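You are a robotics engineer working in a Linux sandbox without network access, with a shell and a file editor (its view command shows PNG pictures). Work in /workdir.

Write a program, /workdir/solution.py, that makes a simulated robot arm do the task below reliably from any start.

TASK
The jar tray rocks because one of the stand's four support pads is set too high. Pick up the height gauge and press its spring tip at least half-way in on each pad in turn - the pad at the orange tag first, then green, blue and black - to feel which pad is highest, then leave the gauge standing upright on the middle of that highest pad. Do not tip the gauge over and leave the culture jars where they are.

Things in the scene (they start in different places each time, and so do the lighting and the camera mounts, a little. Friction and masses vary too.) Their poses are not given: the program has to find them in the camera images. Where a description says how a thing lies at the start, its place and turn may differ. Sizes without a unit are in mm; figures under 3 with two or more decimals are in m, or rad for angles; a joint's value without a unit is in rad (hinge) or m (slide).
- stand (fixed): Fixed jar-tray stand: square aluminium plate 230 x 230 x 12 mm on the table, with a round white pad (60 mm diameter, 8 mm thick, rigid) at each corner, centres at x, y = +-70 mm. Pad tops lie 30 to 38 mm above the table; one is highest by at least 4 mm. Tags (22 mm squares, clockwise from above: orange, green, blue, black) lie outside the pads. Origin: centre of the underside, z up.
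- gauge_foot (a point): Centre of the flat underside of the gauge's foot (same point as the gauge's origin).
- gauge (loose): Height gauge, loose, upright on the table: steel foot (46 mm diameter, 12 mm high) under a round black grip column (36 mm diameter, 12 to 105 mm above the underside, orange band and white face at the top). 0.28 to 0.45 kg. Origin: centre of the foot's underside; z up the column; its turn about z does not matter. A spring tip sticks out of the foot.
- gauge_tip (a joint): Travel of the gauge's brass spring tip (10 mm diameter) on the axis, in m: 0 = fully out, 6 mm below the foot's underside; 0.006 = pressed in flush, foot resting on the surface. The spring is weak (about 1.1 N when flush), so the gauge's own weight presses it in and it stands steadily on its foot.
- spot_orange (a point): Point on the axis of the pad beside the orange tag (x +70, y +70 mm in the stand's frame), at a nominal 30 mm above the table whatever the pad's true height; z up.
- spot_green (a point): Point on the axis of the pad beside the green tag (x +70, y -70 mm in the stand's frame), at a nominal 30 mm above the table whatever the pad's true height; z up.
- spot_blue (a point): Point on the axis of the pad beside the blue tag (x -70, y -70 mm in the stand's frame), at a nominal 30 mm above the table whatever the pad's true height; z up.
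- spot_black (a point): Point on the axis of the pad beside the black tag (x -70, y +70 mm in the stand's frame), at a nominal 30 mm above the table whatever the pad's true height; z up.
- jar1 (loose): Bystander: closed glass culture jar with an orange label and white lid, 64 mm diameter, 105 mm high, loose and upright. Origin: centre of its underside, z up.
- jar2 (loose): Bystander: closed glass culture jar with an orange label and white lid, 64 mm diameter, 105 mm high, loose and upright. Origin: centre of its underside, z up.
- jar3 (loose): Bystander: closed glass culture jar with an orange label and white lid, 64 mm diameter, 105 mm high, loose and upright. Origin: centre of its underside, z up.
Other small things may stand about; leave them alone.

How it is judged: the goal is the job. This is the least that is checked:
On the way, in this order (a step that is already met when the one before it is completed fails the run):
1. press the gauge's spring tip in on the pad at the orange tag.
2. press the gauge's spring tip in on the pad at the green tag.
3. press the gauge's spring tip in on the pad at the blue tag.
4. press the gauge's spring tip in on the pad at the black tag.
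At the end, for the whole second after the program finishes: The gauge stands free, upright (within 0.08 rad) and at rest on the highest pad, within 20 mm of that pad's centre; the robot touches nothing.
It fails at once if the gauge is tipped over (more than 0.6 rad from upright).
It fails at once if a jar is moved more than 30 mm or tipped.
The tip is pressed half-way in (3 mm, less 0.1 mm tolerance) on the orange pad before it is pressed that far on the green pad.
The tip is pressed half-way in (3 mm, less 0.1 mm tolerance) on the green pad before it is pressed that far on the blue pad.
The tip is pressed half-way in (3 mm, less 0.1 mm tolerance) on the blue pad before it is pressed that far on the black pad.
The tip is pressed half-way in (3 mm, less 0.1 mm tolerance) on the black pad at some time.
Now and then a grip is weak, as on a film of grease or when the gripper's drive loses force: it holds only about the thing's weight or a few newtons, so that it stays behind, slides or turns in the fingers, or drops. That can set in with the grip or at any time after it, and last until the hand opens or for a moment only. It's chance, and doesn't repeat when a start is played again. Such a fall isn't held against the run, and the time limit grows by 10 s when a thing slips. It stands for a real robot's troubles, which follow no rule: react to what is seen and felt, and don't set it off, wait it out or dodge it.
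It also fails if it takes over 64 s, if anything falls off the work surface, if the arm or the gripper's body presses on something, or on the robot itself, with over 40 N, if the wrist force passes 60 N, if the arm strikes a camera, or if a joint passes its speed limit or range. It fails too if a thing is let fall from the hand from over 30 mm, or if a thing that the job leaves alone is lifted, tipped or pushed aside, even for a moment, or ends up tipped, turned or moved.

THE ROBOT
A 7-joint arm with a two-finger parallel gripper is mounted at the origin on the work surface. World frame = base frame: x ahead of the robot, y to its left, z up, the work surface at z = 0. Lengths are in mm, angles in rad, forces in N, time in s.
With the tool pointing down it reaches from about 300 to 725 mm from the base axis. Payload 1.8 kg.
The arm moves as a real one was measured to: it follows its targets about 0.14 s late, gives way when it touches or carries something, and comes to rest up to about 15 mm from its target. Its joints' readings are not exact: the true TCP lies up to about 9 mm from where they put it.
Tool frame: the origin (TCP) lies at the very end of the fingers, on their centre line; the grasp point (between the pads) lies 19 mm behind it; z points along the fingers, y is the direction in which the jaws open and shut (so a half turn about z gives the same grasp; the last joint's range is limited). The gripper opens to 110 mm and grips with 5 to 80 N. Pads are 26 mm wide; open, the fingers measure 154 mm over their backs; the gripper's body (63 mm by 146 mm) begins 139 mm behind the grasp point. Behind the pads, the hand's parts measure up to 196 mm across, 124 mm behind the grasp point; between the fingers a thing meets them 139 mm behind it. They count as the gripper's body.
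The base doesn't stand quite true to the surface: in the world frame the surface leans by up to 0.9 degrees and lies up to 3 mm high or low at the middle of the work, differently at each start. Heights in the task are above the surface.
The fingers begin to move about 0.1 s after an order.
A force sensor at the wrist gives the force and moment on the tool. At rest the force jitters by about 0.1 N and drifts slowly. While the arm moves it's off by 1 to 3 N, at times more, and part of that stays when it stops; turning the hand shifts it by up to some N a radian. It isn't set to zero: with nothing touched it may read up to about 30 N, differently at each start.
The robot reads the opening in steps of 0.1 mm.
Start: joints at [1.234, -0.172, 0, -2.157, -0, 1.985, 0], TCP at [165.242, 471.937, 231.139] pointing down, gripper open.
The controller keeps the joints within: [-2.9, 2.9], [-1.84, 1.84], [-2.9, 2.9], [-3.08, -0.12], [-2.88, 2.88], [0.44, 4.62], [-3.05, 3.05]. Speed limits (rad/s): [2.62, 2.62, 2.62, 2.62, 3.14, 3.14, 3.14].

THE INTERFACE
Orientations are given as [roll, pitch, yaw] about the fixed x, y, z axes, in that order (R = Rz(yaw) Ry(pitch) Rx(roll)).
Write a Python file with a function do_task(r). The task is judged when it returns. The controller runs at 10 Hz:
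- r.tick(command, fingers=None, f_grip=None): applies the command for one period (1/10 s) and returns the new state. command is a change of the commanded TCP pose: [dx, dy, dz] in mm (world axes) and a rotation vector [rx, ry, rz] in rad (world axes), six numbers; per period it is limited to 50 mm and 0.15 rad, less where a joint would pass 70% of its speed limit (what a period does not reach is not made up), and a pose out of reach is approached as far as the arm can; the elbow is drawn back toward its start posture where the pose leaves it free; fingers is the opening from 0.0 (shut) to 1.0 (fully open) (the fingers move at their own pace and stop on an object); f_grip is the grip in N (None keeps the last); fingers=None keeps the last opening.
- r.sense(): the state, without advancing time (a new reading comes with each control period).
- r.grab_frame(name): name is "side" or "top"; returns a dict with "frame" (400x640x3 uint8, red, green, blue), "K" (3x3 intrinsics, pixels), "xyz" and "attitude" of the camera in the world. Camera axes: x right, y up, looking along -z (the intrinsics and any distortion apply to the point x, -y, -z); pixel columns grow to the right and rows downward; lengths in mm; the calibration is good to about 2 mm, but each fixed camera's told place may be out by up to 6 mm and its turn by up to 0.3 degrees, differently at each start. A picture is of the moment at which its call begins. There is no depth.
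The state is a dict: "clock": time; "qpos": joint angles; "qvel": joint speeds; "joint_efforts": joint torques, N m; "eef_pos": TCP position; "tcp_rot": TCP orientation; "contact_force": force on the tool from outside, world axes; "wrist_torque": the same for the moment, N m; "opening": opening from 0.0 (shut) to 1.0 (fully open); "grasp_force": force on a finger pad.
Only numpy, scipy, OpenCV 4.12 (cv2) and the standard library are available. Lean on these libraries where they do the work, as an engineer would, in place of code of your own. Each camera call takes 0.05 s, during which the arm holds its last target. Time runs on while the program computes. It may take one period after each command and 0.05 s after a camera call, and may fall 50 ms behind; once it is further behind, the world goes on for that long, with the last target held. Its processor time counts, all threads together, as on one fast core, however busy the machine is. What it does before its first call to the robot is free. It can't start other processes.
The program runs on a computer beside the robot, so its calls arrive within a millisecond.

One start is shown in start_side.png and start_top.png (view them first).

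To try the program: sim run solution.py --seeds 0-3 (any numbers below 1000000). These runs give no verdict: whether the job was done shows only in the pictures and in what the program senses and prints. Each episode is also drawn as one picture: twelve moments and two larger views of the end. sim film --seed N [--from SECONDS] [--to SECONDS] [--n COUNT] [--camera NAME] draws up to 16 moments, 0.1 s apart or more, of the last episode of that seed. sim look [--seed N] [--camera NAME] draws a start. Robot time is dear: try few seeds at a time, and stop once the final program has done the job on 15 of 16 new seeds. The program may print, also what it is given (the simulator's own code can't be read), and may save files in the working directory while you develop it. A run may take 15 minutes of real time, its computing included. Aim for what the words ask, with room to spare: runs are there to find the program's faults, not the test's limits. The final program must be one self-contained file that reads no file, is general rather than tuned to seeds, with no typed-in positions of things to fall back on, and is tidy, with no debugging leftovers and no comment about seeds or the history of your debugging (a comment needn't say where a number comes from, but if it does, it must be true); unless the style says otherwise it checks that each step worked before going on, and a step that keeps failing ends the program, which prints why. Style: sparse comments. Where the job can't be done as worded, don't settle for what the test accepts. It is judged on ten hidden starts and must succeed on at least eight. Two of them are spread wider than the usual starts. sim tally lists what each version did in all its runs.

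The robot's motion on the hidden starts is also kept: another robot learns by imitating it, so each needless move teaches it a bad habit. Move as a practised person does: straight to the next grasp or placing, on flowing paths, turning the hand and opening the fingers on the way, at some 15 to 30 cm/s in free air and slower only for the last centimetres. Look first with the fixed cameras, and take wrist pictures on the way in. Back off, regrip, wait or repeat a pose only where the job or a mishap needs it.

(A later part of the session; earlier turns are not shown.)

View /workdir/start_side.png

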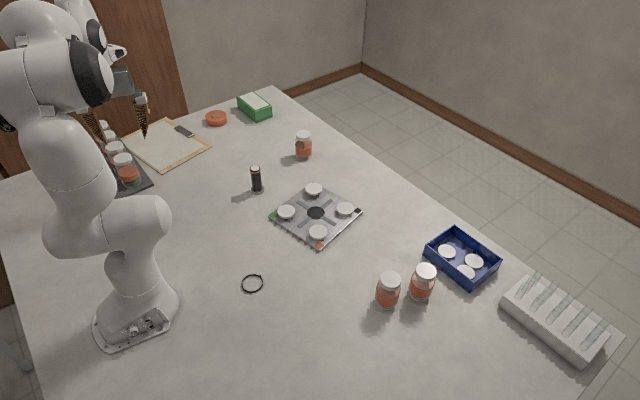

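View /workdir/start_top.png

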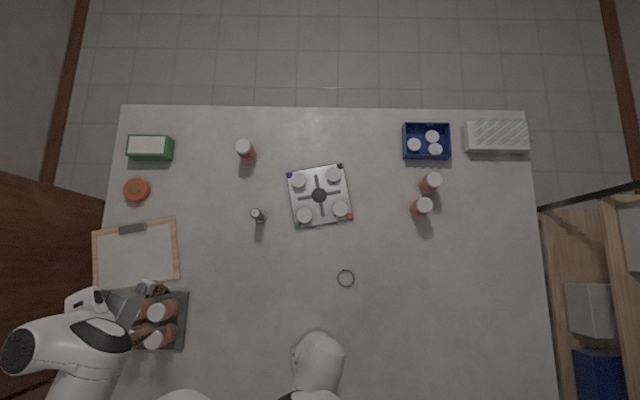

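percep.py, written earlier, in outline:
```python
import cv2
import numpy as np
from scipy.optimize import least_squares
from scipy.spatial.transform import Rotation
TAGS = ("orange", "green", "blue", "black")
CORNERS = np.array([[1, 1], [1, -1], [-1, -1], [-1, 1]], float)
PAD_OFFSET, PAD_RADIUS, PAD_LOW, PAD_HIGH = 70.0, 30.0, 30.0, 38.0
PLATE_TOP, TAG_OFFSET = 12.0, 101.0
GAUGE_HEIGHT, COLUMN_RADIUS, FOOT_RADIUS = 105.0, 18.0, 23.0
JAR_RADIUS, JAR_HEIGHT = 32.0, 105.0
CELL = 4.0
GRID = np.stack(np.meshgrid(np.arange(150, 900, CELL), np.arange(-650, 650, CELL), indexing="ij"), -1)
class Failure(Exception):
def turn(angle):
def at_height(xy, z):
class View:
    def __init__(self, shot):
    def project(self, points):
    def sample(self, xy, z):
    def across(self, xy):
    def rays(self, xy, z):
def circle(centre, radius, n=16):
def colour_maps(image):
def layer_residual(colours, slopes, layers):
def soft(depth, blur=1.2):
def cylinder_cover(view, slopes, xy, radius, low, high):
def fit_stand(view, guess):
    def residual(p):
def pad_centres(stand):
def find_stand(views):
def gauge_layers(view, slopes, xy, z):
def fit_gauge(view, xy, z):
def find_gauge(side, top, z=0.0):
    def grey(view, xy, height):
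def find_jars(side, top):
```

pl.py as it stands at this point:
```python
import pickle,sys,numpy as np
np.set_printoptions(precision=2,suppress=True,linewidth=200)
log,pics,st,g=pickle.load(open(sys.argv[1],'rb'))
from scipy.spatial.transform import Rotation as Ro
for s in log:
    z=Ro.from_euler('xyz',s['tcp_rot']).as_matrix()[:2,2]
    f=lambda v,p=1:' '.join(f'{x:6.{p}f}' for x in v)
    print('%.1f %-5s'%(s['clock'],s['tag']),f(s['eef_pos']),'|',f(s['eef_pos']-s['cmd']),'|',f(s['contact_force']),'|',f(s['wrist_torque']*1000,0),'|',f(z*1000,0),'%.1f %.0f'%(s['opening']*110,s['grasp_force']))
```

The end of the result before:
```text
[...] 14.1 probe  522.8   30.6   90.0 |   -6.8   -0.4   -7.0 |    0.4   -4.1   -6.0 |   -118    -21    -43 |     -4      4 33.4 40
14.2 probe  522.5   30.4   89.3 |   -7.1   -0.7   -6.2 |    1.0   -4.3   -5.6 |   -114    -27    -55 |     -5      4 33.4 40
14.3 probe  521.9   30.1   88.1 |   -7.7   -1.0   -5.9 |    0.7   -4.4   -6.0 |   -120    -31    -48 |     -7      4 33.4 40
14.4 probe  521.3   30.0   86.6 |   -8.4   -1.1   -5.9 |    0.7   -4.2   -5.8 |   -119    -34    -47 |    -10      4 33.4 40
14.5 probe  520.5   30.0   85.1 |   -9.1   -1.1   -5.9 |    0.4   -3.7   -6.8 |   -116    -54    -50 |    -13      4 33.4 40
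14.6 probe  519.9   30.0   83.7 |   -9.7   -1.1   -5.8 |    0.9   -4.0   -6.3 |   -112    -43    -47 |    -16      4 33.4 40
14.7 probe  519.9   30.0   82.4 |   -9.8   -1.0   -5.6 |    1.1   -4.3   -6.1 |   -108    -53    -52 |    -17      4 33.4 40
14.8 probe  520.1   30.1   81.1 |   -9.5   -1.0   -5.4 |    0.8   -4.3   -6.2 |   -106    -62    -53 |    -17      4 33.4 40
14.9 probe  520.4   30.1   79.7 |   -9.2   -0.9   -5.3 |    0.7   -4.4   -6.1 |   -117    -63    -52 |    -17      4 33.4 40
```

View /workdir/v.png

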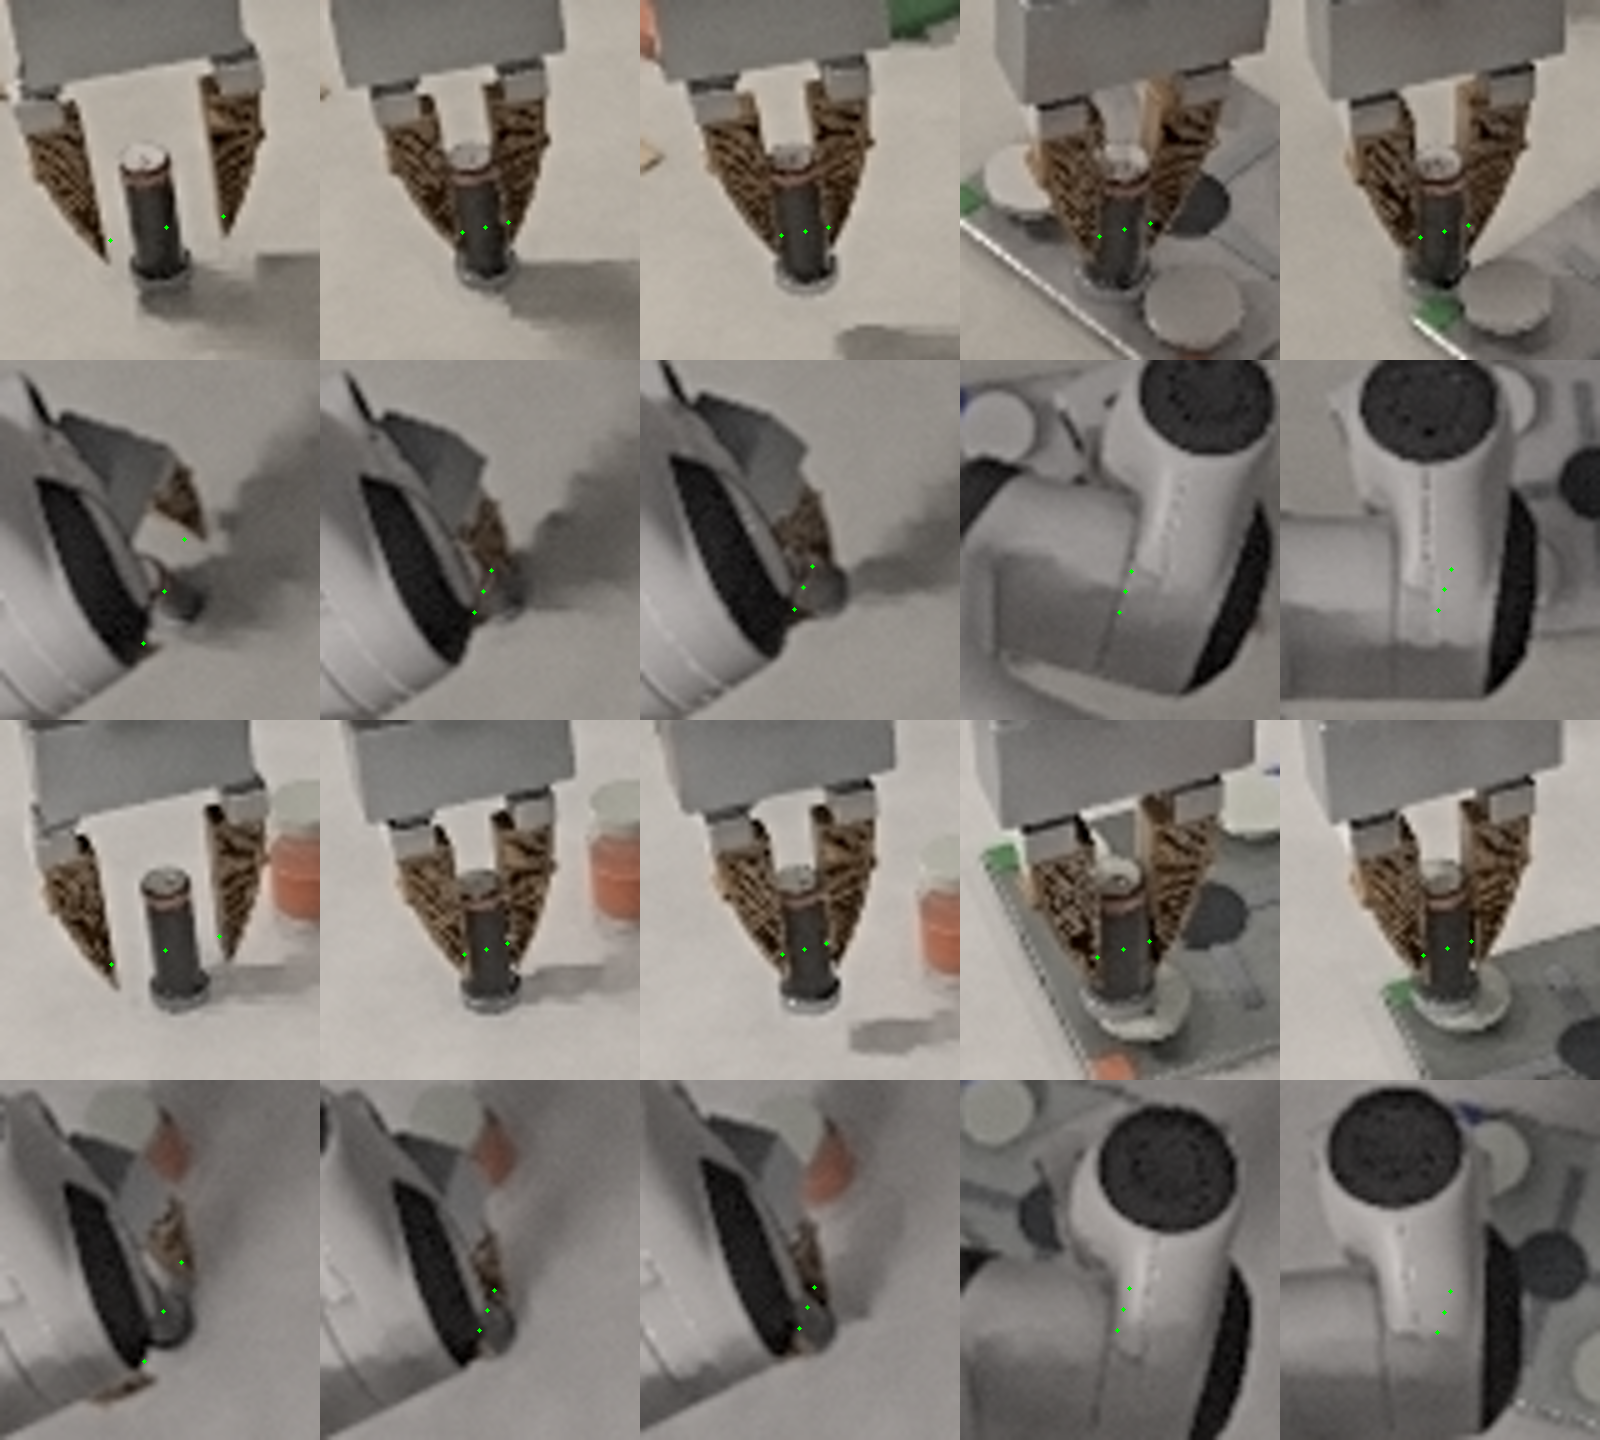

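```bash
cd /workdir; cat > vq.py <<'E'
import pickle,sys
from percep import *
rows=[]
for fn in sys.argv[1:]:
    log,pics,st,g=pickle.load(open(fn,'rb'))
    row=[]
    for p in pics[1:]:
        v=View(p[2]); s=p[1]
        R=Rotation.from_euler('xyz',s['tcp_rot']).as_matrix()
        up=-R[:,2]; a=np.append(v.across(s['eef_pos'][:2]),0)
        H,L=np.meshgrid(np.arange(110,-90,-.5),np.arange(-40,40,.5),indexing='ij')
        P=s['eef_pos']+H[...,None]*up-L[...,None]*a
        im=cv2.remap(v.image,v.project(P).astype(np.float32),None,cv2.INTER_CUBIC)
        row.append(np.clip(im[:,:,::-1]*1.5,0,255))
    rows.append(np.hstack(row))
cv2.imwrite('v.png',np.vstack(rows))
E
python3 vq.py data/e296883.pkl data/e292938.pkl; python3 pl.py data/e292938.pkl | grep hold
```

View /workdir/v.png

```text
11.2 hold   484.6  -98.6   74.5 |   -0.3    3.0   13.5 |   -1.6   -3.6    6.4 |     -7    913    -78 |     -4     -0 33.4 40
11.3 hold   484.6  -98.6   74.5 |   -0.2    3.0   13.5 |   -1.9   -3.6    6.2 |     -5    917    -75 |     -3     -0 33.4 40
11.4 hold   484.6  -98.6   74.5 |   -0.2    3.0   13.5 |   -1.7   -3.7    6.5 |     -8    930    -80 |     -3     -0 33.4 40
11.5 hold   484.6  -98.6   74.5 |   -0.2    3.0   13.5 |   -1.8   -3.7    6.4 |    -18    935    -72 |     -3     -0 33.4 40
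17.2 hold   527.7   30.6   66.9 |   -2.0   -0.4   14.9 |   -1.9   -4.2    6.2 |   -198    918    -73 |     -4      4 33.4 40
17.3 hold   527.7   30.6   66.9 |   -1.9   -0.4   14.9 |   -2.2   -3.9    6.4 |   -191    930    -71 |     -4      4 33.4 40
17.4 hold   527.7   30.6   66.9 |   -1.9   -0.4   14.9 |   -2.0   -4.1    6.5 |   -195    936    -76 |     -4      4 33.4 40
17.5 hold   527.7   30.6   66.9 |   -1.9   -0.4   14.9 |   -1.9   -4.1    6.3 |   -196    937    -68 |     -4      3 33.4 40
23.4 hold   659.7  -13.1   65.7 |   -2.5    0.6   16.7 |   -2.1   -4.4    6.9 |     27    885    -41 |     -5    -10 33.4 40
23.5 hold   659.8  -13.1   65.7 |   -2.5    0.6   16.7 |   -2.4   -4.2    6.9 |     21    890    -38 |     -5    -10 33.4 40
23.6 hold   659.8  -13.1   65.7 |   -2.5    0.6   16.7 |   -2.1   -4.3    7.0 |     13    892    -35 |     -5    -10 33.4 40
23.7 hold   659.8  -13.1   65.7 |   -2.5    0.6   16.7 |   -2.2   -4.1    6.9 |     11    894    -34 |     -5    -10 33.4 40
29.3 hold   616.4 -146.7   66.9 |   -1.1   -0.3   13.4 |   -2.0   -4.0    6.1 |     41    837    -43 |     -9    -11 33.4 40
29.4 hold   616.5 -146.7   66.9 |   -1.0   -0.3   13.4 |   -2.0   -3.9    6.1 |     42    838    -46 |     -9    -11 33.4 40
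29.5 hold   616.5 -146.7   66.8 |   -1.0   -0.3   13.3 |   -2.0   -3.9    6.3 |     38    848    -49 |     -9    -10 33.4 40
29.6 hold   616.5 -146.7   66.8 |   -1.0   -0.4   13.3 |   -2.0   -4.0    6.6 |     17    857    -47 |     -8    -10 33.4 40
[ WARN:0@0.475] global loadsave.cpp:1063 imwrite_ Unsupported depth image for selected encoder is fallbacked to CV_8U.
```

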